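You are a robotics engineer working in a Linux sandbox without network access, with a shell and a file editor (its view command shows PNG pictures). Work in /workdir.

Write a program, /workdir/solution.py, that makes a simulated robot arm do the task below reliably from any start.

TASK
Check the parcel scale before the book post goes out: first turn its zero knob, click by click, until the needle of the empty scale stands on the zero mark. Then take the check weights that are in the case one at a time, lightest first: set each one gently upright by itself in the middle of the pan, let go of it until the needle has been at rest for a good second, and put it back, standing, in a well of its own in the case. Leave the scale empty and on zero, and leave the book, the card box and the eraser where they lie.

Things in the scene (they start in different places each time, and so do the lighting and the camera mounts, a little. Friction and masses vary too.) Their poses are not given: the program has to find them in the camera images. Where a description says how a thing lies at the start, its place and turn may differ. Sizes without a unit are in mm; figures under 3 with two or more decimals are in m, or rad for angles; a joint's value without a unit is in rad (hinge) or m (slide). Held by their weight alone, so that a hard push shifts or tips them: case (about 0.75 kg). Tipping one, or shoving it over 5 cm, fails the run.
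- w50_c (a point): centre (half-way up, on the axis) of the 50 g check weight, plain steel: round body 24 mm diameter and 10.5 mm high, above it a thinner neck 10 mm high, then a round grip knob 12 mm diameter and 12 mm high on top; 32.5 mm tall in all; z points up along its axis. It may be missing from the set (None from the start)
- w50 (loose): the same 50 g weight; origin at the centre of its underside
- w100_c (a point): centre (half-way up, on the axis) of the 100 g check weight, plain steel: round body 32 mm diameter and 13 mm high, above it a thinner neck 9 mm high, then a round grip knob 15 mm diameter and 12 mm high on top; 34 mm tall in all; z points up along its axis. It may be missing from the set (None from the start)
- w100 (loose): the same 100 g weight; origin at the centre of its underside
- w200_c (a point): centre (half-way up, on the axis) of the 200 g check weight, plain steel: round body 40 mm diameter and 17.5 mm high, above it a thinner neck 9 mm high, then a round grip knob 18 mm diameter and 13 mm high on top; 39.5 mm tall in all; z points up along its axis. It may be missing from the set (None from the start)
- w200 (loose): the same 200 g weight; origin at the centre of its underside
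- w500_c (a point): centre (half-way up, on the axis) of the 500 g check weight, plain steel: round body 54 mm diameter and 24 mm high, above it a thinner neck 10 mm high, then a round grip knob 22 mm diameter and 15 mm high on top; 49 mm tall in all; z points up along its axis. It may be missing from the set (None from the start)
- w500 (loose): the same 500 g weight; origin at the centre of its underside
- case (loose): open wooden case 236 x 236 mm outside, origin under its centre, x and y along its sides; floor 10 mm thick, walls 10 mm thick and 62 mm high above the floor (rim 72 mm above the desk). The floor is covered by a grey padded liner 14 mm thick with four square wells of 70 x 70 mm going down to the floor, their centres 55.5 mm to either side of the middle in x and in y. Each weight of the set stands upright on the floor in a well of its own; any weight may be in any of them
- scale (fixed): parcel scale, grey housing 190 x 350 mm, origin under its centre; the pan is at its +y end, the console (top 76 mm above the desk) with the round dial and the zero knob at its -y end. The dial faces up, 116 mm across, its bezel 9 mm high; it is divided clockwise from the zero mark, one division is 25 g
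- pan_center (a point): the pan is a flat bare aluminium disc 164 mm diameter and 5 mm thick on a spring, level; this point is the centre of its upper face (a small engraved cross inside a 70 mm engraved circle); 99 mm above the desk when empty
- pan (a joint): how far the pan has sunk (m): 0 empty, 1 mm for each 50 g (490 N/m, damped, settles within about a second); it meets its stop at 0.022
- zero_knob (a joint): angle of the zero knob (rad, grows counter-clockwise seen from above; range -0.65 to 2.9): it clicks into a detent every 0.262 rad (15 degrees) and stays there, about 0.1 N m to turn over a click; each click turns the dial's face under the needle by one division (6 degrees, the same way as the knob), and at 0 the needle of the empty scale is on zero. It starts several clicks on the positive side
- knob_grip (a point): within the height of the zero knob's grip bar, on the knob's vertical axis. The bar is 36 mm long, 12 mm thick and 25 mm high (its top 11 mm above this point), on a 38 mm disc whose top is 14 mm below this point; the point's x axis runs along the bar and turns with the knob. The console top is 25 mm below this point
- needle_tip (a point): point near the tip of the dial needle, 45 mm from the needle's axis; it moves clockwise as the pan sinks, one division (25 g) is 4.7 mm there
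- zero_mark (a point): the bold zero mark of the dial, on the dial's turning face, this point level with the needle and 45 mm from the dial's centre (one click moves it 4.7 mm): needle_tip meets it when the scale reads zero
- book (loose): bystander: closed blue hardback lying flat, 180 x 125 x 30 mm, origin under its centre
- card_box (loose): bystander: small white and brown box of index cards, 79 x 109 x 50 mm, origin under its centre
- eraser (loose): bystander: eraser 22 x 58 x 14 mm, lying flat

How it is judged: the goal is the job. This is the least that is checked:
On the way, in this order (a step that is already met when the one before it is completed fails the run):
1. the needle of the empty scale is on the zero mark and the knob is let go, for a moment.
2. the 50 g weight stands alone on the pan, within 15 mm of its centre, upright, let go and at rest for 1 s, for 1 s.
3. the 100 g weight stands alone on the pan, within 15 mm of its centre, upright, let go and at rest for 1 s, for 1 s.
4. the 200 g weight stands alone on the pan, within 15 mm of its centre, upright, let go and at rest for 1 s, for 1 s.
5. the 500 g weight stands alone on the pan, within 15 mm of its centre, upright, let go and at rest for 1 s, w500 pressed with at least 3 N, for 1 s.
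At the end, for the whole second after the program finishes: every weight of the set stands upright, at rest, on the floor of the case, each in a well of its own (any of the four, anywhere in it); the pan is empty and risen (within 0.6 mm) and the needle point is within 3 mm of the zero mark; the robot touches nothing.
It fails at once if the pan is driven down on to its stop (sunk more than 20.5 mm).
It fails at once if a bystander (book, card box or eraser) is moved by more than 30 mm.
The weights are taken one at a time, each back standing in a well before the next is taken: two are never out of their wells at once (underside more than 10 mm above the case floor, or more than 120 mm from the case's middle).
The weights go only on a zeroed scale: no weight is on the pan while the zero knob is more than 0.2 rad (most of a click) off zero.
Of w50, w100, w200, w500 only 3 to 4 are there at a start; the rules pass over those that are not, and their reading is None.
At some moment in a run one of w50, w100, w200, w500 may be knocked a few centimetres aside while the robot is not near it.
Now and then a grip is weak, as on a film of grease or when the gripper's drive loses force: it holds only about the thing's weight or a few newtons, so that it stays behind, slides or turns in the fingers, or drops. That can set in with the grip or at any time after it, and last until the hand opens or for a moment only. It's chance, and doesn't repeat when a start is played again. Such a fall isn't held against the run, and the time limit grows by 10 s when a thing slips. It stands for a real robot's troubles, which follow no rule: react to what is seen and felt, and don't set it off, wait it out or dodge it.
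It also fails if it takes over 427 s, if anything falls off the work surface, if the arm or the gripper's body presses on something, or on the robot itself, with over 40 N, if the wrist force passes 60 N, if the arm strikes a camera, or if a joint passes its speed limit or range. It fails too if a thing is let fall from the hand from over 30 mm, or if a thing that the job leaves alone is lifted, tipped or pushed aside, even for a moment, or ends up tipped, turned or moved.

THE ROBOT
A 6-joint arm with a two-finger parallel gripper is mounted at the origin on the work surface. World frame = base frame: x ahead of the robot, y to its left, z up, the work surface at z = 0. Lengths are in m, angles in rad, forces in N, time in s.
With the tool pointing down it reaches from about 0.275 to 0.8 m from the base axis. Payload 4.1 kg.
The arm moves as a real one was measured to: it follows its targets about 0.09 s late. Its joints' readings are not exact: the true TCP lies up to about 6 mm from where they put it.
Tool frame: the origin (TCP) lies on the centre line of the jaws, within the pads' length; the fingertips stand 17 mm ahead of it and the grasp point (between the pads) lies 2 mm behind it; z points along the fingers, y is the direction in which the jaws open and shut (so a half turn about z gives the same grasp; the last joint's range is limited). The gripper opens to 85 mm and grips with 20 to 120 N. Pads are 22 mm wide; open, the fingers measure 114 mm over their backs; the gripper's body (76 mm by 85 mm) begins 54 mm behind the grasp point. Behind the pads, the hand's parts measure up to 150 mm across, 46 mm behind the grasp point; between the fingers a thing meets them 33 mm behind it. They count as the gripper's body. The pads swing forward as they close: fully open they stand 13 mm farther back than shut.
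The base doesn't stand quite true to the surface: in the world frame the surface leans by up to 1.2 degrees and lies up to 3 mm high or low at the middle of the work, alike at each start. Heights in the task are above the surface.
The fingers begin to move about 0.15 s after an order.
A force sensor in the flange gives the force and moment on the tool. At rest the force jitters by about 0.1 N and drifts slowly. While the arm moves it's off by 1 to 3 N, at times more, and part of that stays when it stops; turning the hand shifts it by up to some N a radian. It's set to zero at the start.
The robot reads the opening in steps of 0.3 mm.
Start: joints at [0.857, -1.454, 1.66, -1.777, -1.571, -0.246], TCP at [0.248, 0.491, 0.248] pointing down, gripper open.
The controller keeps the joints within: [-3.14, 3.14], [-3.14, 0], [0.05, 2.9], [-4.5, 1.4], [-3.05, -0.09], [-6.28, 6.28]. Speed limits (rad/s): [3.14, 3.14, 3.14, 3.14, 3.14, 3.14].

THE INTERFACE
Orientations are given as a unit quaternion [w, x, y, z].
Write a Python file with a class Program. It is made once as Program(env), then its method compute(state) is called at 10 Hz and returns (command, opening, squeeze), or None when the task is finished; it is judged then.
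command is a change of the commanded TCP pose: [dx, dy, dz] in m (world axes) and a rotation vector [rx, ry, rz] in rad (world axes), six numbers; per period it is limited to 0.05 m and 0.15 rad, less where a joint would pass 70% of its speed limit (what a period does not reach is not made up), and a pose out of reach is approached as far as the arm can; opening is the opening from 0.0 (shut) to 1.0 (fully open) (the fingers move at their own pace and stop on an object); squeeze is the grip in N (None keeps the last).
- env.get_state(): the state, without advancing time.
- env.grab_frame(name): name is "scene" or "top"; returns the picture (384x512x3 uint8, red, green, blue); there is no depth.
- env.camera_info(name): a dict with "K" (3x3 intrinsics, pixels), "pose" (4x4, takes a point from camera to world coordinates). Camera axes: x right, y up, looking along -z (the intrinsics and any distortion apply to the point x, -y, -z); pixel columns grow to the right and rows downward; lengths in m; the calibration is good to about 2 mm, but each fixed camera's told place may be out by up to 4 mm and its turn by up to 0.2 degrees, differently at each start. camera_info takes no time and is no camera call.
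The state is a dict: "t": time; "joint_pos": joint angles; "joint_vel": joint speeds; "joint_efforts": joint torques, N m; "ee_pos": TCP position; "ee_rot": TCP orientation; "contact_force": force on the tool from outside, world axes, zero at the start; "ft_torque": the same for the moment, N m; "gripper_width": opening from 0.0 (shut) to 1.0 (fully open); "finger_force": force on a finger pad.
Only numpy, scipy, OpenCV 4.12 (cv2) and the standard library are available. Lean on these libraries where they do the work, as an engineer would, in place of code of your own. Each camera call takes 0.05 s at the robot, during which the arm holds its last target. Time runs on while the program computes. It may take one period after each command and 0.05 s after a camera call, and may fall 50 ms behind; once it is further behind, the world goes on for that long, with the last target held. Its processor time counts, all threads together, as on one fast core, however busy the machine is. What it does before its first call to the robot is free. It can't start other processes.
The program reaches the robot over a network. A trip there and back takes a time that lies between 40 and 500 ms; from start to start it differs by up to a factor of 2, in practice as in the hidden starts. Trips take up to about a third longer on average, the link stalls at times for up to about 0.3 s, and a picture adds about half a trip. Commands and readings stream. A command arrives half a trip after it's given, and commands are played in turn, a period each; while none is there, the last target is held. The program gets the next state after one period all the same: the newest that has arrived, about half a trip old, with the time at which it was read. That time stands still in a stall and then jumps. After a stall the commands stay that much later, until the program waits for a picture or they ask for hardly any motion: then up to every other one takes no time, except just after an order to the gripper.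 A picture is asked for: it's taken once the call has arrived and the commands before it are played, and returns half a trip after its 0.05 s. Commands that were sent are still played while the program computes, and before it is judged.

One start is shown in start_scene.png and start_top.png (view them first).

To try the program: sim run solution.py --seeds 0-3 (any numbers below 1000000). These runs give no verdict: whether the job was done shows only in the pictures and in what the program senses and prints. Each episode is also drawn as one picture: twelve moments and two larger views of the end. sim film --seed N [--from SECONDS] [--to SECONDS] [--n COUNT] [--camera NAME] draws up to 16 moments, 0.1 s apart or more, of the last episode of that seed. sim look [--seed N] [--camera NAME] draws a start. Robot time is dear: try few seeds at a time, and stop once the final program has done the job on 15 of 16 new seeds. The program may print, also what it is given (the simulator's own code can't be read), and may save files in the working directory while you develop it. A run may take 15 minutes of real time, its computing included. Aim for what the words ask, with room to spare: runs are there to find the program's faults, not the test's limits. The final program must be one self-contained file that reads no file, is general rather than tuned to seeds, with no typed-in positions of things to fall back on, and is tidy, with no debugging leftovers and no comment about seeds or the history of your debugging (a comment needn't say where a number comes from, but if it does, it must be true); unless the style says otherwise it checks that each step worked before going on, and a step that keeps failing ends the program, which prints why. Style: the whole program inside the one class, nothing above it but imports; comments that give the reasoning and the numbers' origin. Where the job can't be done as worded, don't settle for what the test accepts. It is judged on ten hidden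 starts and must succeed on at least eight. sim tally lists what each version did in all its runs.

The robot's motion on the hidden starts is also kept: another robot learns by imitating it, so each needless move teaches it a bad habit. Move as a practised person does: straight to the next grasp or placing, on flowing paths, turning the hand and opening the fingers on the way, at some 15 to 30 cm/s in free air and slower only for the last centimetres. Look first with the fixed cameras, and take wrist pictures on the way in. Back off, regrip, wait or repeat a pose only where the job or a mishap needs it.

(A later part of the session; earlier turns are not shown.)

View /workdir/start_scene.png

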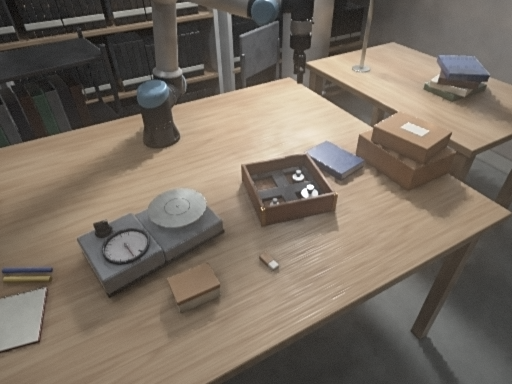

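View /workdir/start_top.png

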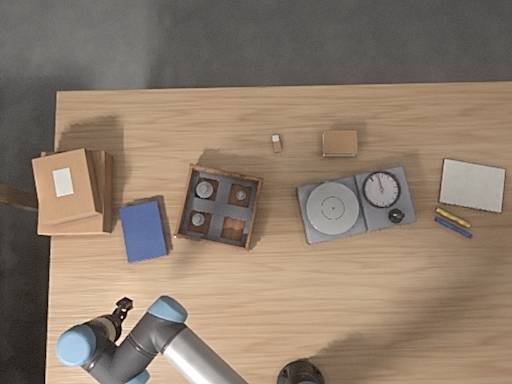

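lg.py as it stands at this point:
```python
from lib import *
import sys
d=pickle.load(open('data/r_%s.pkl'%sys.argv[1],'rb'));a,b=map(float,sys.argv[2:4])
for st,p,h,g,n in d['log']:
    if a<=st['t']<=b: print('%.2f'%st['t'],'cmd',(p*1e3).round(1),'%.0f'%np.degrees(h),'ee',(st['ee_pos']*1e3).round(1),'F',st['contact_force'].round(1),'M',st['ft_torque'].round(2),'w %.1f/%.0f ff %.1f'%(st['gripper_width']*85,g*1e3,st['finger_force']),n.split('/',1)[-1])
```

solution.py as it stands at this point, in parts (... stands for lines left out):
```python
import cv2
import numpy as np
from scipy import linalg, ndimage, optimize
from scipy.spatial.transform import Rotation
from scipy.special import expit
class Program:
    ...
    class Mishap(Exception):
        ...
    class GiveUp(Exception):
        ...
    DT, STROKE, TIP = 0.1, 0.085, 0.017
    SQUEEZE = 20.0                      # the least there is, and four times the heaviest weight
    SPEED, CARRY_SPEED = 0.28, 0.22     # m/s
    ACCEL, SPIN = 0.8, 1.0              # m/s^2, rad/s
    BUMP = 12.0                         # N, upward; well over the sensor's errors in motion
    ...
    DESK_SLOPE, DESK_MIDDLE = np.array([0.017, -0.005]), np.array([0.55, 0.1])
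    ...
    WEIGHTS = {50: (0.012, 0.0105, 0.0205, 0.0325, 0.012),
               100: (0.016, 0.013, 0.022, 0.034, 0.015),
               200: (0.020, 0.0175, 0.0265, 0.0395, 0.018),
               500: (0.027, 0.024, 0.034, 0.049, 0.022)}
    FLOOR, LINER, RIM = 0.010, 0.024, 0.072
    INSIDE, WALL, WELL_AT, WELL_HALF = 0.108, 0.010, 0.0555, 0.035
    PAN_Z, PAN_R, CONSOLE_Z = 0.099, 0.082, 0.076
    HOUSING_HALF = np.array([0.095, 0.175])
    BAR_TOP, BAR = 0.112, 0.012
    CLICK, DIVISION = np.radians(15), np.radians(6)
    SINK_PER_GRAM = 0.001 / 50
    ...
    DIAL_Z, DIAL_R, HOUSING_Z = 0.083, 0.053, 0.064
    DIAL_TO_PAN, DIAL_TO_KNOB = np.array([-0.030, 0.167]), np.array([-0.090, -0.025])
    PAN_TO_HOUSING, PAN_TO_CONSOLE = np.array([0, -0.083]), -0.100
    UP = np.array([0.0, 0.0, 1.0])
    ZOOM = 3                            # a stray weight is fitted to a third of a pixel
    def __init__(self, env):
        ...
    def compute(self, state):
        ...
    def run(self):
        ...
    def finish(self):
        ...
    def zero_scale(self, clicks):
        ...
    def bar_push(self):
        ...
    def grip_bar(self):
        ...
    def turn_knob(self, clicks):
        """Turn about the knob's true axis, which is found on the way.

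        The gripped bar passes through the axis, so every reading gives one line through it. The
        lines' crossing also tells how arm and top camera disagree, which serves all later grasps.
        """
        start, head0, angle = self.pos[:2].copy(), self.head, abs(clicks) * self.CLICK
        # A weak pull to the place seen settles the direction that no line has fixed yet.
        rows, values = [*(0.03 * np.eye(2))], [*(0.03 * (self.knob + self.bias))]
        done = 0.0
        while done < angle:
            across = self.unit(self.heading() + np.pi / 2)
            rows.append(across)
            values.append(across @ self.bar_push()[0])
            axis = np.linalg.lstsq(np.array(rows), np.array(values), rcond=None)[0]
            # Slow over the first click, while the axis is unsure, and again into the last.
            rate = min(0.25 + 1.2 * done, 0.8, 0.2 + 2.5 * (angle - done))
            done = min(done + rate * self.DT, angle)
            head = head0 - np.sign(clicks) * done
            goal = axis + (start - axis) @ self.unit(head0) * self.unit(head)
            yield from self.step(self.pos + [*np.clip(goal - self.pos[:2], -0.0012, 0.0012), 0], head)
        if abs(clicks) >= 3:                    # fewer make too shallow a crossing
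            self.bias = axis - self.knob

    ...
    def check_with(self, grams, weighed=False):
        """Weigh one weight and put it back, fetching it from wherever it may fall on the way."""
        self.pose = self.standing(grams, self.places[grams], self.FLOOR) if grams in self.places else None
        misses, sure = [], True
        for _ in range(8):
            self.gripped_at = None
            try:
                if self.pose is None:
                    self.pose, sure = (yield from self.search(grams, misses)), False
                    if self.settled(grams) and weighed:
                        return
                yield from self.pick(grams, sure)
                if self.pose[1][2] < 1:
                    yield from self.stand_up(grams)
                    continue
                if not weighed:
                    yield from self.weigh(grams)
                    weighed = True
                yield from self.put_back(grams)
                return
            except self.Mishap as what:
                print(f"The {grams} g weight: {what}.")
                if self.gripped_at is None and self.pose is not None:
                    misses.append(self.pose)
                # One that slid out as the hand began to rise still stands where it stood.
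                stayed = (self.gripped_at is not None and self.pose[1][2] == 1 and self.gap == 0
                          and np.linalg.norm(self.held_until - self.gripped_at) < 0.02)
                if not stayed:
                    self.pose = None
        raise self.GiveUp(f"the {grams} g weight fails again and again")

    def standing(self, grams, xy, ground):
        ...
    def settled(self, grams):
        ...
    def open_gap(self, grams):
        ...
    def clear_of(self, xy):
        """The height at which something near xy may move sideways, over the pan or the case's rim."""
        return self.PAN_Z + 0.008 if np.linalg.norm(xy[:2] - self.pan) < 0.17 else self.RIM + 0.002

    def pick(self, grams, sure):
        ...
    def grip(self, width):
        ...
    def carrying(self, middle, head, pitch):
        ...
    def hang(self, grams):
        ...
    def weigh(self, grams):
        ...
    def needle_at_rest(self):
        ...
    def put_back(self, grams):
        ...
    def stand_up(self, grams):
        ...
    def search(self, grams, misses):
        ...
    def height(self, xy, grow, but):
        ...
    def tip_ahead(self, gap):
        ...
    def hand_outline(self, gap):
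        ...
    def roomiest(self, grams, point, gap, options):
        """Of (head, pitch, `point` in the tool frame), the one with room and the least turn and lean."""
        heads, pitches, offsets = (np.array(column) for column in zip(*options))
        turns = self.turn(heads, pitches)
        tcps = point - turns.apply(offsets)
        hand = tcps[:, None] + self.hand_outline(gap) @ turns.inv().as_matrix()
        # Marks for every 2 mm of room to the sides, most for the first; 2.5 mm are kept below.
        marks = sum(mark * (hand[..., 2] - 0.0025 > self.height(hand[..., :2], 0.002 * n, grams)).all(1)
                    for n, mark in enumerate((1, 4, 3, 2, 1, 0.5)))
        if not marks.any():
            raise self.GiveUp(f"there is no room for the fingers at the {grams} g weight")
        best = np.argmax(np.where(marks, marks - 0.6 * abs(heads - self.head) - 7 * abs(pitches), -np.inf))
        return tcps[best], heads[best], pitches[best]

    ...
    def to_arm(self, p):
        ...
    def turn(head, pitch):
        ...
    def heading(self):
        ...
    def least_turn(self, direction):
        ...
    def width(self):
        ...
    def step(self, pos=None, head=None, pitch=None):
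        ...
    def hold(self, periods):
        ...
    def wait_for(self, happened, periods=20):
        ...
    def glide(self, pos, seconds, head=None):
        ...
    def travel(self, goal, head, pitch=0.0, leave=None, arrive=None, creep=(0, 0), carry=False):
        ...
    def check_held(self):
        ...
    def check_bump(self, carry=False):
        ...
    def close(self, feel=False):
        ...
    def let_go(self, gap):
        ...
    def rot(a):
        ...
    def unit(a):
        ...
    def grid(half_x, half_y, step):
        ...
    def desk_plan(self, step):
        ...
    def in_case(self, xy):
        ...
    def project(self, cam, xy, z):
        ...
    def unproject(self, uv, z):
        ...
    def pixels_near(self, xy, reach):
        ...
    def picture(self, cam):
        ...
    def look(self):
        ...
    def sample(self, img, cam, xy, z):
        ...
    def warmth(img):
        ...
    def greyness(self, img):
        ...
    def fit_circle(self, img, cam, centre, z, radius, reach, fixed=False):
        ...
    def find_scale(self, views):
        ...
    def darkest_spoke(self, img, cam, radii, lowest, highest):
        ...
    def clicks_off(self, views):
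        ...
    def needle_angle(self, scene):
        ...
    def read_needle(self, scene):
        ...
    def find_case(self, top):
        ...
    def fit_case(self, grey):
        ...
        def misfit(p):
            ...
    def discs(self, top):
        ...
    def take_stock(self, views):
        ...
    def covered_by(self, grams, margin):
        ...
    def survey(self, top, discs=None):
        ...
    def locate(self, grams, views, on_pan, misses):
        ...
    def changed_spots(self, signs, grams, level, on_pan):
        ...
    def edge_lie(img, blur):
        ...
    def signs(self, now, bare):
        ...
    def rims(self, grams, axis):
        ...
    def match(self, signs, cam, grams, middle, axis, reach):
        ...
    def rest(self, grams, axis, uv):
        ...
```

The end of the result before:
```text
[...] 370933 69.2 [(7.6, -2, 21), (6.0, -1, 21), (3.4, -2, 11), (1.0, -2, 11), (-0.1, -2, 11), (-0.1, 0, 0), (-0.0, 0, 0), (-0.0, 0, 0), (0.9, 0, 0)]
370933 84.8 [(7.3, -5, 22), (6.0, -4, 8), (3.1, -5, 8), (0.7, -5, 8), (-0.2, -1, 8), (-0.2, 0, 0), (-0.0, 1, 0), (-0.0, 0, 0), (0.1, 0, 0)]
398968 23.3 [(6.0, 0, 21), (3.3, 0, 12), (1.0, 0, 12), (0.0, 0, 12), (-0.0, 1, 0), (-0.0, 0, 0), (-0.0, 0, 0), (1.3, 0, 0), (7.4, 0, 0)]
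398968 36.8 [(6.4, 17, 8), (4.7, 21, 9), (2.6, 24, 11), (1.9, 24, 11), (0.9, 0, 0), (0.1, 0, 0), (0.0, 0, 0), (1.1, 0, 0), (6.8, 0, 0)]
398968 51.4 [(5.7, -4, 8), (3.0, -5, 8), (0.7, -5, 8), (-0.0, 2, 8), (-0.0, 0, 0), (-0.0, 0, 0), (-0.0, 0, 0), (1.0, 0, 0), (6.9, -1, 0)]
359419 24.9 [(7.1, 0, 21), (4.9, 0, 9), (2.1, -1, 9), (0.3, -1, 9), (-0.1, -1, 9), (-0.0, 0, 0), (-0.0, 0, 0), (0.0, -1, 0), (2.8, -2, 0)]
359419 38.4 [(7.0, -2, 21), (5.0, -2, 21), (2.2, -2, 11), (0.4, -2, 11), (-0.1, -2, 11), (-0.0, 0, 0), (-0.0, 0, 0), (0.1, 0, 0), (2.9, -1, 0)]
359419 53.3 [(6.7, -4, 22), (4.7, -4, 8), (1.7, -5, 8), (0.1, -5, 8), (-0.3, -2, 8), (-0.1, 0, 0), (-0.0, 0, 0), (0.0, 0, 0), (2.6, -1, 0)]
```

```bash
cd /workdir; python3 - <<'E'
s=open('/workdir/solution.py').read()
def R(a,b):
    global s
    assert s.count(a)==1,a
    s=s.replace(a,b)
R('''        """The height at which something near xy may move sideways, over the pan or the case's rim."""
        return self.PAN_Z + 0.008 if''','''        """The height from which something near xy may move sideways, over the pan or the case's rim.

        On the pan that is a knob's height, so that a weight that stays behind is not dragged over.
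        """
        return self.PAN_Z + 0.016 if''')
R('''                stayed = (self.gripped_at is not None and self.pose[1][2] == 1 and self.gap == 0
                          and np.linalg.norm(self.held_until - self.gripped_at) < 0.02)
                if not stayed:
                    self.pose = None
''','''                stayed = (self.gripped_at is not None and self.pose[1][2] == 1 and self.gap == 0
                          and (abs(self.held_until - self.gripped_at) < [0.002, 0.002, 0.025]).all()
                          and np.linalg.norm(self.state["ee_pos"][:2] - self.gripped_at[:2]) < 0.012)
                if not stayed:
                    self.pose = None
''')
R("enumerate((1, 4, 3, 2, 1, 0.5))","enumerate((1, 4, 3, 2, 0.4, 0.2))")
R("marks - 0.6 * abs(heads - self.head) - 7","marks - abs(heads - self.head) - 7")
R('''            across = self.unit(self.heading() + np.pi / 2)
            rows.append(across)
            values.append(across @ self.bar_push()[0])
''','''            if self.state["finger_force"] > 0.6 * self.SQUEEZE:     # a slack grip tells nothing
                rows.append(self.unit(self.heading() + np.pi / 2))
                values.append(rows[-1] @ self.bar_push()[0])
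''')
open('/workdir/solution.py','w').write(s)
E
cat > inj.py <<'E'

class Program(Program):
    # (grams, phase, trigger): the fingers are opened for a moment to imitate a slip
    def compute(s,st):
        r=super().compute(st)
        if r is None: return r
        if not hasattr(s,'plan'): s.plan=list(PLANS[s.name[7:13]]); s.left=0
        ph=s.log[-1][4]
        for k in s.plan:
            g,phase,kind,val=k
            if getattr(s,'cur',0)==g and phase+'/travel' in ph and s.gripped_at is not None:
                d=np.linalg.norm(s.pos[:2]-s.gripped_at[:2]);q=s.in_case(s.pos[:2]-s.bias)
                hit={'lift':True,'from':d>val,'out':abs(q).max()>val,'in':abs(q).max()<val,'down':abs(q).max()<.07 and s.pos[2]<val}[kind]
                if hit: s.plan.remove(k); s.left=4; print('  INJECT',k,'t=%.1f'%st['t']); break
        if s.left:
            s.left-=1; r=(r[0],(s.grip_width+.005)/.085,r[2])
        return r
    def check_with(s,g,weighed=False):
        s.cur=g; yield from super().check_with(g,weighed)
    def stand_up(s,g):
        yield from super().stand_up(g); print('  stood up, head %.0f pitch %.0f'%tuple(np.degrees([s.head,s.pitch])),s.state['joint_pos'].round(2))
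PLANS={'377231':[(50,'weigh','lift',0),(100,'weigh','from',.02),(200,'weigh','out',.085),(500,'put_back','lift',0)],
       '384785':[(50,'weigh','out',.085),(100,'put_back','in',.21),(200,'put_back','down',.095),(500,'put_back','from',.01)]}
E
cat solution.py devtail.py inj.py > dev.py; sim run dev.py --seeds 0,3 2>&1 | cut -c1-200
```

```text
seed 0: ran (154.33 s, 19.18 s of it while the program computed)
  peaks (forces smoothed over 0.04 s; joint_speed as a share of its limit): {'wrist_N': 27.73, 'joint_speed': 0.42}
  printed:
    data/r_377231.pkl
      t=12.1 {50: [3.4, -1.0], 100: [4.1, 1.9], 200: [-0.9, 5.7], 500: [4.0, -4.9]} case [528.8 239.4] bias [-2.5 -6.8] head -13 pitch 0
      INJECT (50, 'weigh', 'lift', 0) t=15.8
    The 50 g weight: it slipped from the fingers.
      t=19.8 {50: [2.0, -3.6], 100: [4.2, 2.0], 200: [-0.8, 5.7], 500: [4.1, -4.9]} case [528.8 239.4] bias [-2.5 -6.8] head -13 pitch 0
      t=19.8 located False (array([593.2, 189.4,  16. ]), array([0., 0., 1.]))
      t=37.5 {100: [4.3, 2.2], 200: [-0.8, 5.8], 500: [4.0, -4.9]} case [528.8 239.3] bias [-2.5 -6.8] head -23 pitch 0
    The 50 g weight reads 50 g.
      INJECT (100, 'weigh', 'from', 0.02) t=44.2
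    The 100 g weight: it slipped from the fingers.
      t=48.1 {50: [-1.1, -2.0], 200: [-0.7, 5.7], 500: [4.1, -4.9]} case [528.8 239.4] bias [-1.9 -5.3] head -23 pitch 0
      t=48.1 located False (array([584.1, 241.1,  31. ]), array([0., 0., 1.]))
      t=65.5 {50: [-24.8, 4.3], 200: [-0.9, 5.8], 500: [3.9, -4.9]} case [528.9 239.4] bias [-1.9 -5.3] head -23 pitch 0
    The 100 g weight reads 104 g.
      INJECT (200, 'weigh', 'out', 0.085) t=73.0
    The 200 g weight: it slipped from the fingers.
      t=76.6 {50: [-24.9, 4.7], 100: [-1.6, -1.7], 500: [4.0, -4.9]} case [528.9 239.4] bias [-1.3 -3.9] head -23 pitch 0
      t=76.6 located False (array([507.1,  34.6,  20. ]), array([0., 1., 0.]))
      stood up, head -103 pitch 72 [-0.81 -0.9   1.48 -1.11 -0.66  0.44]
      t=94.6 {50: [-24.9, 4.6], 100: [-1.2, -1.9], 500: [4.0, -4.9]} case [528.9 239.4] bias [-1.3 -3.9] head -103 pitch 0
      t=94.6 located True (array([ 597.2, -125.7,  104. ]), array([0., 0., 1.]))
      t=109.3 {50: [-24.8, 4.3], 100: [-1.5, -1.8], 500: [3.9, -4.9]} case [529.  239.4] bias [-1.3 -3.9] head -103 pitch 0
    The 200 g weight reads 208 g.
      t=123.7 {50: [-24.8, 4.2], 100: [-1.8, -1.9], 200: [-1.7, -2.8]} case [529.  239.5] bias [-0.6 -4.1] head -103 pitch 0
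    The 500 g weight reads 500 g.
      INJECT (500, 'put_back', 'lift', 0) t=123.1
    The 500 g weight: it slipped from the fingers.
      t=127.3 {50: [-24.8, 4.6], 100: [-1.6, -1.9], 200: [-1.5, -2.9]} case [529.  239.5] bias [-0.6 -4.1] head -103 pitch 0
      t=127.3 located True (array([ 599.7, -103.3,  101. ]), array([0., 0., 1.]))
    The 500 g weight: it slipped from the fingers.
    The 500 g weight: it slipped from the fingers.
      t=152.8 {50: [-24.9, 4.6], 100: [-1.7, -1.8], 200: [-1.7, -2.8], 500: [-1.0, -2.7]} case [529.  239.4] bias [-0.4 -4.1] head -103 pitch 0
    Done: the weights are in their wells and the empty scale is on zero.
seed 3: stopped at 118.73 s: the force at the wrist passed 60 N (118.73 s, 14.82 s of it while the program computed)
  peaks (forces smoothed over 0.04 s; joint_speed as a share of its limit): {'wrist_N': 60.52, 'joint_speed': 0.26}
  printed:
    data/r_384785.pkl
      t=11.3 {50: [-4.2, 6.3], 100: [-2.7, 2.6], 200: [-1.3, 0.8], 500: [-5.5, 6.3]} case [498.7 281.1] bias [-0.6 -1.9] head 1 pitch 0
      INJECT (50, 'weigh', 'out', 0.085) t=16.1
    The 50 g weight: it slipped from the fingers.
      t=20.1 {50: [19.3, 13.0], 100: [-2.6, 2.7], 200: [-1.4, 0.8], 500: [-5.5, 6.3]} case [498.7 281. ] bias [-0.6 -1.9] head 1 pitch 0
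      t=20.1 located False (array([459.5, 255.8,  20. ]), array([-0.41, -0.17,  0.9 ]))
      stood up, head -89 pitch 26 [-0.65 -1.24  1.7  -1.74 -1.23  0.85]
      t=38.0 {100: [-2.7, 1.6], 200: [-1.0, 0.3], 500: [-7.5, 9.3]} case [497.6 285.2] bias [-0.6 -1.9] head -89 pitch 0
      t=38.0 located True (array([ 543., -131.,  110.]), array([-0.97,  0.26,  0.  ]))
      stood up, head -89 pitch 72 [-0.81 -0.85  1.38 -0.94 -0.88  0.27]
      t=56.4 {100: [-2.6, 1.5], 200: [-1.1, 0.3], 500: [-7.4, 9.1]} case [497.6 285.2] bias [-0.6 -1.9] head -89 pitch 0
      t=56.4 located True (array([ 546. , -134.5,  104. ]), array([0., 0., 1.]))
      t=71.0 {100: [-2.7, 1.3], 200: [-1.0, 0.3], 500: [-7.3, 9.2]} case [497.6 285.2] bias [-0.6 -1.9] head -89 pitch 0
    The 50 g weight reads 58 g.
      t=85.4 {50: [-3.5, -5.5], 200: [-1.0, 0.3], 500: [-7.4, 9.2]} case [497.5 285.2] bias [ 1.9 -1.8] head -89 pitch 0
    The 100 g weight reads 110 g.
      INJECT (100, 'put_back', 'in', 0.21) t=86.4
    The 100 g weight: it slipped from the fingers.
      t=91.3 {50: [-3.8, -5.3], 200: [-1.1, 0.3], 500: [-7.5, 9.3]} case [497.6 285.2] bias [ 1.9 -1.8] head -89 pitch 0
      t=91.3 located False (array([550.1,  87.3,   7. ]), array([0., 0., 1.]))
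      t=114.8 {50: [-3.7, -5.2], 100: [-1.3, -0.2], 500: [-7.5, 9.3]} case [497.6 285.1] bias [ 2.8 -1.8] head -89 pitch 0
    The 200 g weight reads 219 g.
      INJECT (200, 'put_back', 'down', 0.095) t=117.5
seed 0 drawn, picture: /workdir/pics/film_42_0.png
seed 3 drawn, picture: /workdir/pics/film_42_3.png
2 run
```

```bash
cd /workdir; python3 lg.py 384785 117.2 119 | cut -c1-170; echo; python3 lg.py 377231 136 146 | cut -c1-170
```

```text

136.06 cmd [587.4 -73.  173.5] -103 ee [ 599.1 -107.3  140.8] F [ -0.6 -12.2  -0.9] M [-0.48 -0.2  -0.1 ] w 20.8/0 ff 22.0 put_back/travel
136.16 cmd [580.3 -52.3 175. ] -103 ee [ 599.  -107.3  143.4] F [ -0.5 -12.8  -3.5] M [-0.51 -0.18 -0.11] w 20.8/0 ff 21.9 put_back/travel
136.25 cmd [573.2 -31.5 176. ] -103 ee [ 598.9 -107.2  151.5] F [ -1.  -13.1  -1.5] M [-0.48  0.14 -0.11] w 20.4/0 ff 19.6 put_back/travel
136.36 cmd [573.6 -32.5 179.7] -103 ee [ 598.6 -105.5  163.4] F [ -1.1 -14.2   0.5] M [-0.65  0.01 -0.11] w 13.3/44 ff 0.0 pick/travel
136.46 cmd [576.7 -41.5 186.4] -103 ee [595.5 -96.4 169.5] F [  0.5 -13.9   0.3] M [-0.63 -0.03 -0.11] w 0.3/44 ff 0.0 pick/travel
136.56 cmd [582.9 -59.9 189.9] -103 ee [589.7 -79.5 172.5] F [ -0.5 -13.5   0.3] M [-0.51  0.   -0.11] w 0.0/44 ff 0.0 pick/travel
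136.66 cmd [591.2 -84.1 187.6] -103 ee [582.9 -59.3 174.5] F [ -0.3 -13.    1.1] M [-0.45  0.02 -0.11] w 0.0/44 ff 0.0 pick/travel
136.76 cmd [ 597.  -101.2  179.6] -103 ee [576.  -39.1 175.7] F [-2.  -9.2 -0.4] M [-0.03  0.17 -0.11] w 0.0/44 ff 0.0 pick/travel
136.85 cmd [ 599.  -107.1  169.5] -103 ee [573.8 -32.8 178.4] F [ -1.5 -10.8  -0. ] M [-0.2   0.1  -0.11] w 0.0/44 ff 0.0 pick/travel
136.96 cmd [ 599.1 -107.3  165.4] -103 ee [575.8 -38.8 184.2] F [ -1.4 -11.    0.3] M [-0.23  0.11 -0.11] w 13.3/44 ff 0.0 pick/travel
137.06 cmd [ 599.1 -107.3  164.5] -103 ee [581.2 -53.9 188.6] F [ -2.  -11.4   0.5] M [-0.28  0.1  -0.11] w 28.2/44 ff 0.0 pick/travel
137.16 cmd [ 599.1 -107.3  163.6] -103 ee [588.7 -75.7 188.4] F [ -1.1 -13.7   1.2] M [-0.55 -0.01 -0.11] w 42.8/44 ff 0.0 pick/travel
137.26 cmd [ 599.1 -107.3  162.7] -103 ee [595.1 -94.9 182.3] F [  0.2 -14.2   0.4] M [-0.68 -0.05 -0.1 ] w 44.1/44 ff 0.0 pick/travel
137.36 cmd [ 599.1 -107.3  161.8] -103 ee [ 598.2 -104.7  173. ] F [ -1.  -13.9  -0.9] M [-0.59 -0.03 -0.1 ] w 44.1/44 ff 0.0 pick/travel
137.45 cmd [ 599.1 -107.3  160.9] -103 ee [ 598.9 -107.1  167.2] F [ -1.1 -12.8  -0.7] M [-0.48  0.01 -0.11] w 44.1/44 ff 0.0 pick/travel
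137.56 cmd [ 599.1 -107.3  160. ] -103 ee [ 599.  -107.3  164.8] F [ -0.4 -12.9   0.3] M [-0.45  0.01 -0.1 ] w 44.1/44 ff 0.0 pick/travel
137.66 cmd [ 599.1 -107.3  159.1] -103 ee [ 599.1 -107.3  163.9] F [ -1.  -12.8  -0.1] M [-0.45  0.02 -0.11] w 44.1/44 ff 0.0 pick/travel
137.76 cmd [ 599.1 -107.3  158.2] -103 ee [ 599.1 -107.3  163. ] F [ -0.8 -12.7   0.2] M [-0.45  0.02 -0.11] w 44.1/44 ff 0.0 pick/travel
137.86 cmd [ 599.1 -107.3  157.3] -103 ee [ 599.1 -107.3  162.1] F [ -1.  -12.5   0.4] M [-0.44  0.03 -0.11] w 44.1/44 ff 0.0 pick/travel
137.96 cmd [ 599.1 -107.3  156.4] -103 ee [ 599.1 -107.3  161.2] F [ -1.2 -12.8   0.6] M [-0.45  0.02 -0.1 ] w 44.1/44 ff 0.0 pick/travel
138.06 cmd [ 599.1 -107.3  155.5] -103 ee [ 599.1 -107.3  160.3] F [ -0.8 -12.8   0.3] M [-0.45  0.02 -0.11] w 44.1/44 ff 0.0 pick/travel
138.16 cmd [ 599.1 -107.3  154.6] -103 ee [ 599.1 -107.3  159.4] F [ -1.1 -12.4   0.3] M [-0.44  0.03 -0.11] w 44.1/44 ff 0.0 pick/travel
138.26 cmd [ 599.1 -107.3  153.8] -103 ee [ 599.1 -107.3  158.5] F [ -1.  -12.7   0. ] M [-0.44  0.02 -0.11] w 44.1/44 ff 0.0 pick/travel
138.36 cmd [ 599.1 -107.3  152.9] -103 ee [ 599.1 -107.3  157.6] F [ -0.8 -12.5  -0.1] M [-0.45  0.02 -0.11] w 44.1/44 ff 0.0 pick/travel
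138.45 cmd [ 599.1 -107.3  152. ] -103 ee [ 599.1 -107.3  156.8] F [ -0.6 -12.4   0.1] M [-0.44  0.02 -0.11] w 44.1/44 ff 0.0 pick/travel
138.56 cmd [ 599.1 -107.3  151.1] -103 ee [ 599.1 -107.3  155.8] F [ -0.8 -12.6   0.4] M [-0.45  0.03 -0.11] w 44.1/44 ff 0.0 pick/travel
138.66 cmd [ 599.1 -107.3  150.2] -103 ee [ 599.1 -107.3  155. ] F [ -0.8 -12.5   0.4] M [-0.43  0.02 -0.1 ] w 44.1/44 ff 0.0 pick/travel
138.76 cmd [ 599.1 -107.3  149.3] -103 ee [ 599.1 -107.3  154.1] F [ -0.7 -12.3   0.2] M [-0.44  0.02 -0.1 ] w 44.1/44 ff 0.0 pick/travel
138.86 cmd [ 599.1 -107.3  148.4] -103 ee [ 599.1 -107.3  153.2] F [ -0.8 -12.5   0.7] M [-0.44  0.03 -0.1 ] w 44.1/44 ff 0.0 pick/travel
138.96 cmd [ 599.1 -107.3  147.5] -103 ee [ 599.1 -107.3  152.3] F [ -1.  -12.7   0.1] M [-0.45  0.03 -0.1 ] w 44.1/44 ff 0.0 pick/travel
139.05 cmd [ 599.1 -107.3  146.6] -103 ee [ 599.1 -107.3  151.4] F [ -1.  -12.7   0.3] M [-0.44  0.03 -0.11] w 44.1/44 ff 0.0 pick/travel
139.16 cmd [ 599.1 -107.3  145.7] -103 ee [ 599.1 -107.3  150.5] F [ -1.5 -13.2   0.6] M [-0.45  0.03 -0.11] w 44.1/44 ff 0.0 pick/travel
139.26 cmd [ 599.1 -107.3  144.8] -103 ee [ 599.1 -107.3  149.6] F [ -1.  -12.7   0.4] M [-0.45  0.03 -0.11] w 44.1/44 ff 0.0 pick/travel
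139.36 cmd [ 599.1 -107.3  143.9] -103 ee [ 599.1 -107.3  148.7] F [ -1.3 -12.6   0.1] M [-0.45  0.03 -0.1 ] w 44.1/44 ff 0.0 pick/travel
139.46 cmd [ 599.1 -107.3  143. ] -103 ee [ 599.1 -107.3  147.8] F [ -0.6 -12.8   0.2] M [-0.45  0.03 -0.11] w 44.1/44 ff 0.0 pick/travel
139.56 cmd [ 599.1 -107.3  142.1] -103 ee [ 599.1 -107.3  146.9] F [ -0.8 -12.6   0.1] M [-0.45  0.02 -0.11] w 44.1/44 ff 0.0 pick/travel
139.66 cmd [ 599.1 -107.3  141.2] -103 ee [ 599.1 -107.3  146. ] F [ -0.7 -12.8  -0.4] M [-0.44  0.03 -0.11] w 44.1/44 ff 0.0 pick/travel
139.76 cmd [ 599.1 -107.3  140.6] -103 ee [ 599.1 -107.3  145.1] F [ -1.2 -12.6   0.2] M [-0.44  0.03 -0.11] w 44.1/44 ff 0.0 pick/travel
139.85 cmd [ 599.1 -107.3  140.6] -103 ee [ 599.1 -107.3  144.3] F [ -1.2 -12.8   0.2] M [-0.45  0.03 -0.11] w 44.1/0 ff 0.0 pick/grip/close
139.96 cmd [ 599.1 -107.3  140.6] -103 ee [ 599.1 -107.3  143.3] F [ -1.3 -12.4   0.2] M [-0.45  0.05 -0.11] w 44.1/0 ff 0.0 pick/grip/close
140.06 cmd [ 599.1 -107.3  140.6] -103 ee [ 599.1 -107.3  142.4] F [ -1.3 -12.1  -0.3] M [-0.44  0.04 -0.11] w 44.1/0 ff 0.0 pick/grip/close
140.16 cmd [ 599.1 -107.3  140.6] -103 ee [ 599.1 -107.3  141.5] F [ -0.6 -12.8  -0. ] M [-0.44  0.02 -0.11] w 44.1/0 ff 0.0 pick/grip/close
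140.26 cmd [ 599.1 -107.3  140.6] -103 ee [ 599.1 -107.3  140.9] F [ -0.9 -12.3   0.2] M [-0.44  0.03 -0.11] w 44.1/0 ff 0.0 pick/grip/close
140.36 cmd [ 599.1 -107.3  140.6] -103 ee [ 599.1 -107.3  140.6] F [ -1.2 -12.4  -0.1] M [-0.45  0.03 -0.11] w 44.1/0 ff 0.0 pick/grip/close
140.46 cmd [ 599.1 -107.3  140.6] -103 ee [ 599.1 -107.3  140.6] F [ -1.2 -12.3   0.2] M [-0.45  0.03 -0.1 ] w 30.8/0 ff 0.0 pick/grip/close
140.56 cmd [ 599.1 -107.3  144.6] -103 ee [ 599.1 -107.3  140.7] F [ -1.3 -12.6  -0.4] M [-0.45 -0.04 -0.11] w 20.8/0 ff 22.0 put_back/travel
140.66 cmd [ 599.1 -107.3  156.6] -103 ee [ 599.1 -107.3  140.7] F [ -1.4 -12.5   0.5] M [-0.44 -0.01 -0.11] w 20.8/0 ff 22.0 put_back/travel
140.76 cmd [ 598.3 -105.   167.3] -103 ee [ 599.1 -107.3  140.7] F [ -1.3 -12.5   0.1] M [-0.45 -0.01 -0.11] w 20.8/0 ff 22.0 put_back/travel
140.86 cmd [594.1 -92.5 170.9] -103 ee [ 599.1 -107.3  140.7] F [ -1.1 -12.7  -0.2] M [-0.44 -0.01 -0.11] w 20.8/0 ff 22.0 put_back/travel
140.96 cmd [587.4 -73.  173.5] -103 ee [ 599.1 -107.3  140.8] F [ -0.8 -12.9  -0.8] M [-0.5  -0.21 -0.1 ] w 20.8/0 ff 21.9 put_back/travel
141.06 cmd [580.3 -52.3 175. ] -103 ee [ 599.  -107.3  143.5] F [  0.1 -12.9  -3.1] M [-0.49 -0.19 -0.1 ] w 20.8/0 ff 21.8 put_back/travel
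141.16 cmd [573.2 -31.5 176. ] -103 ee [ 598.9 -107.1  152.3] F [ -1.9 -13.   -1.9] M [-0.5   0.04 -0.11] w 20.4/0 ff 19.6 put_back/travel
141.26 cmd [573.6 -32.5 179.7] -103 ee [ 598.6 -105.5  163.4] F [  0.3 -14.4   0.7] M [-0.68 -0.15 -0.11] w 14.6/44 ff 0.0 pick/travel
141.36 cmd [576.7 -41.5 186.4] -103 ee [595.5 -96.4 169.5] F [ -0.4 -14.3  -0.1] M [-0.64 -0.02 -0.11] w 0.3/44 ff 0.0 pick/travel
141.46 cmd [582.9 -59.9 189.9] -103 ee [589.7 -79.5 172.5] F [  0.  -13.2   0.5] M [-0.51  0.01 -0.11] w 0.0/44 ff 0.0 pick/travel
141.56 cmd [591.2 -84.1 187.6] -103 ee [582.9 -59.3 174.5] F [ -0.5 -13.    0.6] M [-0.46  0.02 -0.11] w 0.0/44 ff 0.0 pick/travel
141.66 cmd [ 597.  -101.2  179.6] -103 ee [576.  -39.1 175.7] F [-1.3 -9.4 -0.4] M [-0.02  0.16 -0.11] w 0.0/44 ff 0.0 pick/travel
141.76 cmd [ 599.  -107.1  169.5] -103 ee [573.8 -32.8 178.7] F [ -1.5 -11.   -0.4] M [-0.21  0.1  -0.11] w 0.0/44 ff 0.0 pick/travel
141.86 cmd [ 599.1 -107.3  165.4] -103 ee [575.8 -38.8 184.2] F [ -1.1 -10.3   0.5] M [-0.21  0.11 -0.11] w 13.3/44 ff 0.0 pick/travel
141.96 cmd [ 599.1 -107.3  164.5] -103 ee [581.2 -53.9 188.6] F [ -1.7 -10.7   1. ] M [-0.29  0.11 -0.11] w 28.2/44 ff 0.0 pick/travel
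142.06 cmd [ 599.1 -107.3  163.6] -103 ee [588.7 -75.7 188.4] F [ -0.4 -14.    1.2] M [-0.54 -0.01 -0.11] w 42.8/44 ff 0.0 pick/travel
142.16 cmd [ 599.1 -107.3  162.7] -103 ee [595.1 -94.9 182.3] F [ -0.6 -14.    0.2] M [-0.68 -0.04 -0.1 ] w 44.1/44 ff 0.0 pick/travel
142.26 cmd [ 599.1 -107.3  161.8] -103 ee [ 598.2 -104.7  173. ] F [ -0.6 -13.5   0.1] M [-0.59 -0.02 -0.11] w 44.1/44 ff 0.0 pick/travel
142.36 cmd [ 599.1 -107.3  160.9] -103 ee [ 598.9 -107.1  166.9] F [ -0.7 -12.3  -0.2] M [-0.46  0.01 -0.1 ] w 44.1/44 ff 0.0 pick/travel
142.46 cmd [ 599.1 -107.3  160. ] -103 ee [ 599.  -107.3  164.8] F [ -1.  -12.5  -0.2] M [-0.44  0.03 -0.11] w 44.1/44 ff 0.0 pick/travel
142.56 cmd [ 599.1 -107.3  159.1] -103 ee [ 599.1 -107.3  163.9] F [ -0.9 -12.7   0.1] M [-0.44  0.03 -0.11] w 44.1/44 ff 0.0 pick/travel
142.65 cmd [ 599.1 -107.3  158.2] -103 ee [ 599.1 -107.3  163.1] F [ -1.  -12.6  -0.1] M [-0.45  0.03 -0.11] w 44.1/44 ff 0.0 pick/travel
142.76 cmd [ 599.1 -107.3  157.3] -103 ee [ 599.1 -107.3  162.1] F [ -0.7 -12.7  -0.1] M [-0.44  0.04 -0.11] w 44.1/44 ff 0.0 pick/travel
142.86 cmd [ 599.1 -107.3  156.4] -103 ee [ 599.1 -107.3  161.2] F [ -1.  -12.8  -0.1] M [-0.44  0.03 -0.11] w 44.1/44 ff 0.0 pick/travel
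142.96 cmd [ 599.1 -107.3  155.5] -103 ee [ 599.1 -107.3  160.3] F [ -0.9 -12.6   0.1] M [-0.44  0.02 -0.11] w 44.1/44 ff 0.0 pick/travel
143.06 cmd [ 599.1 -107.3  154.6] -103 ee [ 599.1 -107.3  159.4] F [ -1.1 -12.6  -0. ] M [-0.45  0.03 -0.12] w 44.1/44 ff 0.0 pick/travel
143.16 cmd [ 599.1 -107.3  153.8] -103 ee [ 599.1 -107.3  158.5] F [ -1.4 -12.   -0. ] M [-0.44  0.03 -0.11] w 44.1/44 ff 0.0 pick/travel
143.26 cmd [ 599.1 -107.3  152.9] -103 ee [ 599.1 -107.3  157.6] F [ -1.  -12.1   0.4] M [-0.43  0.03 -0.11] w 44.1/44 ff 0.0 pick/travel
143.35 cmd [ 599.1 -107.3  152. ] -103 ee [ 599.1 -107.3  156.8] F [ -0.8 -12.8   0.1] M [-0.44  0.03 -0.1 ] w 44.1/44 ff 0.0 pick/travel
143.46 cmd [ 599.1 -107.3  151.1] -103 ee [ 599.1 -107.3  155.9] F [ -0.6 -12.1   0.2] M [-0.43  0.02 -0.1 ] w 44.1/44 ff 0.0 pick/travel
143.56 cmd [ 599.1 -107.3  150.2] -103 ee [ 599.1 -107.3  155. ] F [ -0.7 -12.3   0.5] M [-0.44  0.03 -0.11] w 44.1/44 ff 0.0 pick/travel
143.66 cmd [ 599.1 -107.3  149.3] -103 ee [ 599.1 -107.3  154.1] F [ -0.8 -12.4   0.2] M [-0.43  0.03 -0.11] w 44.1/44 ff 0.0 pick/travel
143.76 cmd [ 599.1 -107.3  148.4] -103 ee [ 599.1 -107.3  153.2] F [ -0.8 -12.2  -0.4] M [-0.42  0.03 -0.1 ] w 44.1/44 ff 0.0 pick/travel
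143.85 cmd [ 599.1 -107.3  147.5] -103 ee [ 599.1 -107.3  152.3] F [ -0.9 -12.2   0.1] M [-0.43  0.03 -0.11] w 44.1/44 ff 0.0 pick/travel
143.96 cmd [ 599.1 -107.3  146.6] -103 ee [ 599.1 -107.3  151.4] F [ -0.9 -12.2   0.2] M [-0.44  0.03 -0.1 ] w 44.1/44 ff 0.0 pick/travel
144.06 cmd [ 599.1 -107.3  145.7] -103 ee [ 599.1 -107.3  150.5] F [ -1.  -12.2   0.7] M [-0.44  0.02 -0.11] w 44.1/44 ff 0.0 pick/travel
144.16 cmd [ 599.1 -107.3  144.8] -103 ee [ 599.1 -107.3  149.6] F [ -0.5 -12.4   0.6] M [-0.42  0.02 -0.1 ] w 44.1/44 ff 0.0 pick/travel
144.26 cmd [ 599.1 -107.3  143.9] -103 ee [ 599.1 -107.3  148.7] F [ -0.7 -12.2   0.7] M [-0.44  0.02 -0.1 ] w 44.1/44 ff 0.0 pick/travel
144.36 cmd [ 599.1 -107.3  143. ] -103 ee [ 599.1 -107.3  147.8] F [ -0.6 -12.8   0.3] M [-0.43  0.02 -0.11] w 44.1/44 ff 0.0 pick/travel
144.46 cmd [ 599.1 -107.3  142.1] -103 ee [ 599.1 -107.3  146.9] F [ -0.7 -11.9   0.9] M [-0.43  0.03 -0.1 ] w 44.1/44 ff 0.0 pick/travel
144.56 cmd [ 599.1 -107.3  141.2] -103 ee [ 599.1 -107.3  146. ] F [ -1.2 -12.6   0.3] M [-0.44  0.03 -0.11] w 44.1/44 ff 0.0 pick/travel
144.66 cmd [ 599.1 -107.3  140.6] -103 ee [ 599.1 -107.3  145.1] F [ -1.1 -12.7  -0.1] M [-0.44  0.03 -0.1 ] w 44.1/44 ff 0.0 pick/travel
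144.76 cmd [ 599.1 -107.3  140.6] -103 ee [ 599.1 -107.3  144.2] F [ -1.  -12.7   0.5] M [-0.45  0.04 -0.11] w 44.1/0 ff 0.0 pick/grip/close
144.86 cmd [ 599.1 -107.3  140.6] -103 ee [ 599.1 -107.3  143.3] F [ -0.9 -12.5   0.5] M [-0.45  0.03 -0.11] w 44.1/0 ff 0.0 pick/grip/close
144.96 cmd [ 599.1 -107.3  140.6] -103 ee [ 599.1 -107.3  142.4] F [ -0.7 -12.7  -0.1] M [-0.44  0.04 -0.11] w 44.1/0 ff 0.0 pick/grip/close
145.06 cmd [ 599.1 -107.3  140.6] -103 ee [ 599.1 -107.3  141.5] F [ -1.2 -12.7   0.1] M [-0.44  0.04 -0.11] w 44.1/0 ff 0.0 pick/grip/close
145.16 cmd [ 599.1 -107.3  140.6] -103 ee [ 599.1 -107.3  140.9] F [ -0.9 -12.9  -0.1] M [-0.46  0.03 -0.11] w 44.1/0 ff 0.0 pick/grip/close
145.26 cmd [ 599.1 -107.3  140.6] -103 ee [ 599.1 -107.3  140.6] F [ -0.9 -12.9   0. ] M [-0.46  0.03 -0.11] w 44.1/0 ff 0.0 pick/grip/close
145.36 cmd [ 599.1 -107.3  140.6] -103 ee [ 599.1 -107.3  140.6] F [ -1.2 -13.2  -0. ] M [-0.45  0.03 -0.11] w 30.8/0 ff 0.0 pick/grip/close
145.46 cmd [ 599.1 -107.3  144.6] -103 ee [ 599.1 -107.3  140.7] F [ -1.  -12.5   0.2] M [-0.44 -0.02 -0.11] w 20.8/0 ff 21.9 put_back/travel
145.56 cmd [ 599.1 -107.3  156.6] -103 ee [ 599.1 -107.3  140.7] F [ -1.1 -12.6   0.6] M [-0.45 -0.04 -0.11] w 20.8/0 ff 21.9 put_back/travel
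145.65 cmd [ 598.3 -105.   167.3] -103 ee [ 599.1 -107.3  140.7] F [ -1.  -12.6   0.3] M [-0.44 -0.04 -0.11] w 20.8/0 ff 21.9 put_back/travel
145.76 cmd [594.1 -92.5 170.9] -103 ee [ 599.2 -107.3  140.7] F [ -0.7 -12.6   0.1] M [-0.46 -0.04 -0.11] w 20.8/0 ff 21.9 put_back/travel
145.86 cmd [587.4 -73.  173.5] -103 ee [ 599.1 -107.3  140.8] F [ -0.3 -12.8  -0.5] M [-0.51 -0.23 -0.11] w 20.8/0 ff 21.9 put_back/travel
145.96 cmd [580.3 -52.3 175. ] -103 ee [ 599.  -107.3  143.5] F [ -0.5 -13.1  -3.1] M [-0.51 -0.2  -0.11] w 20.8/0 ff 21.7 put_back/travel
```

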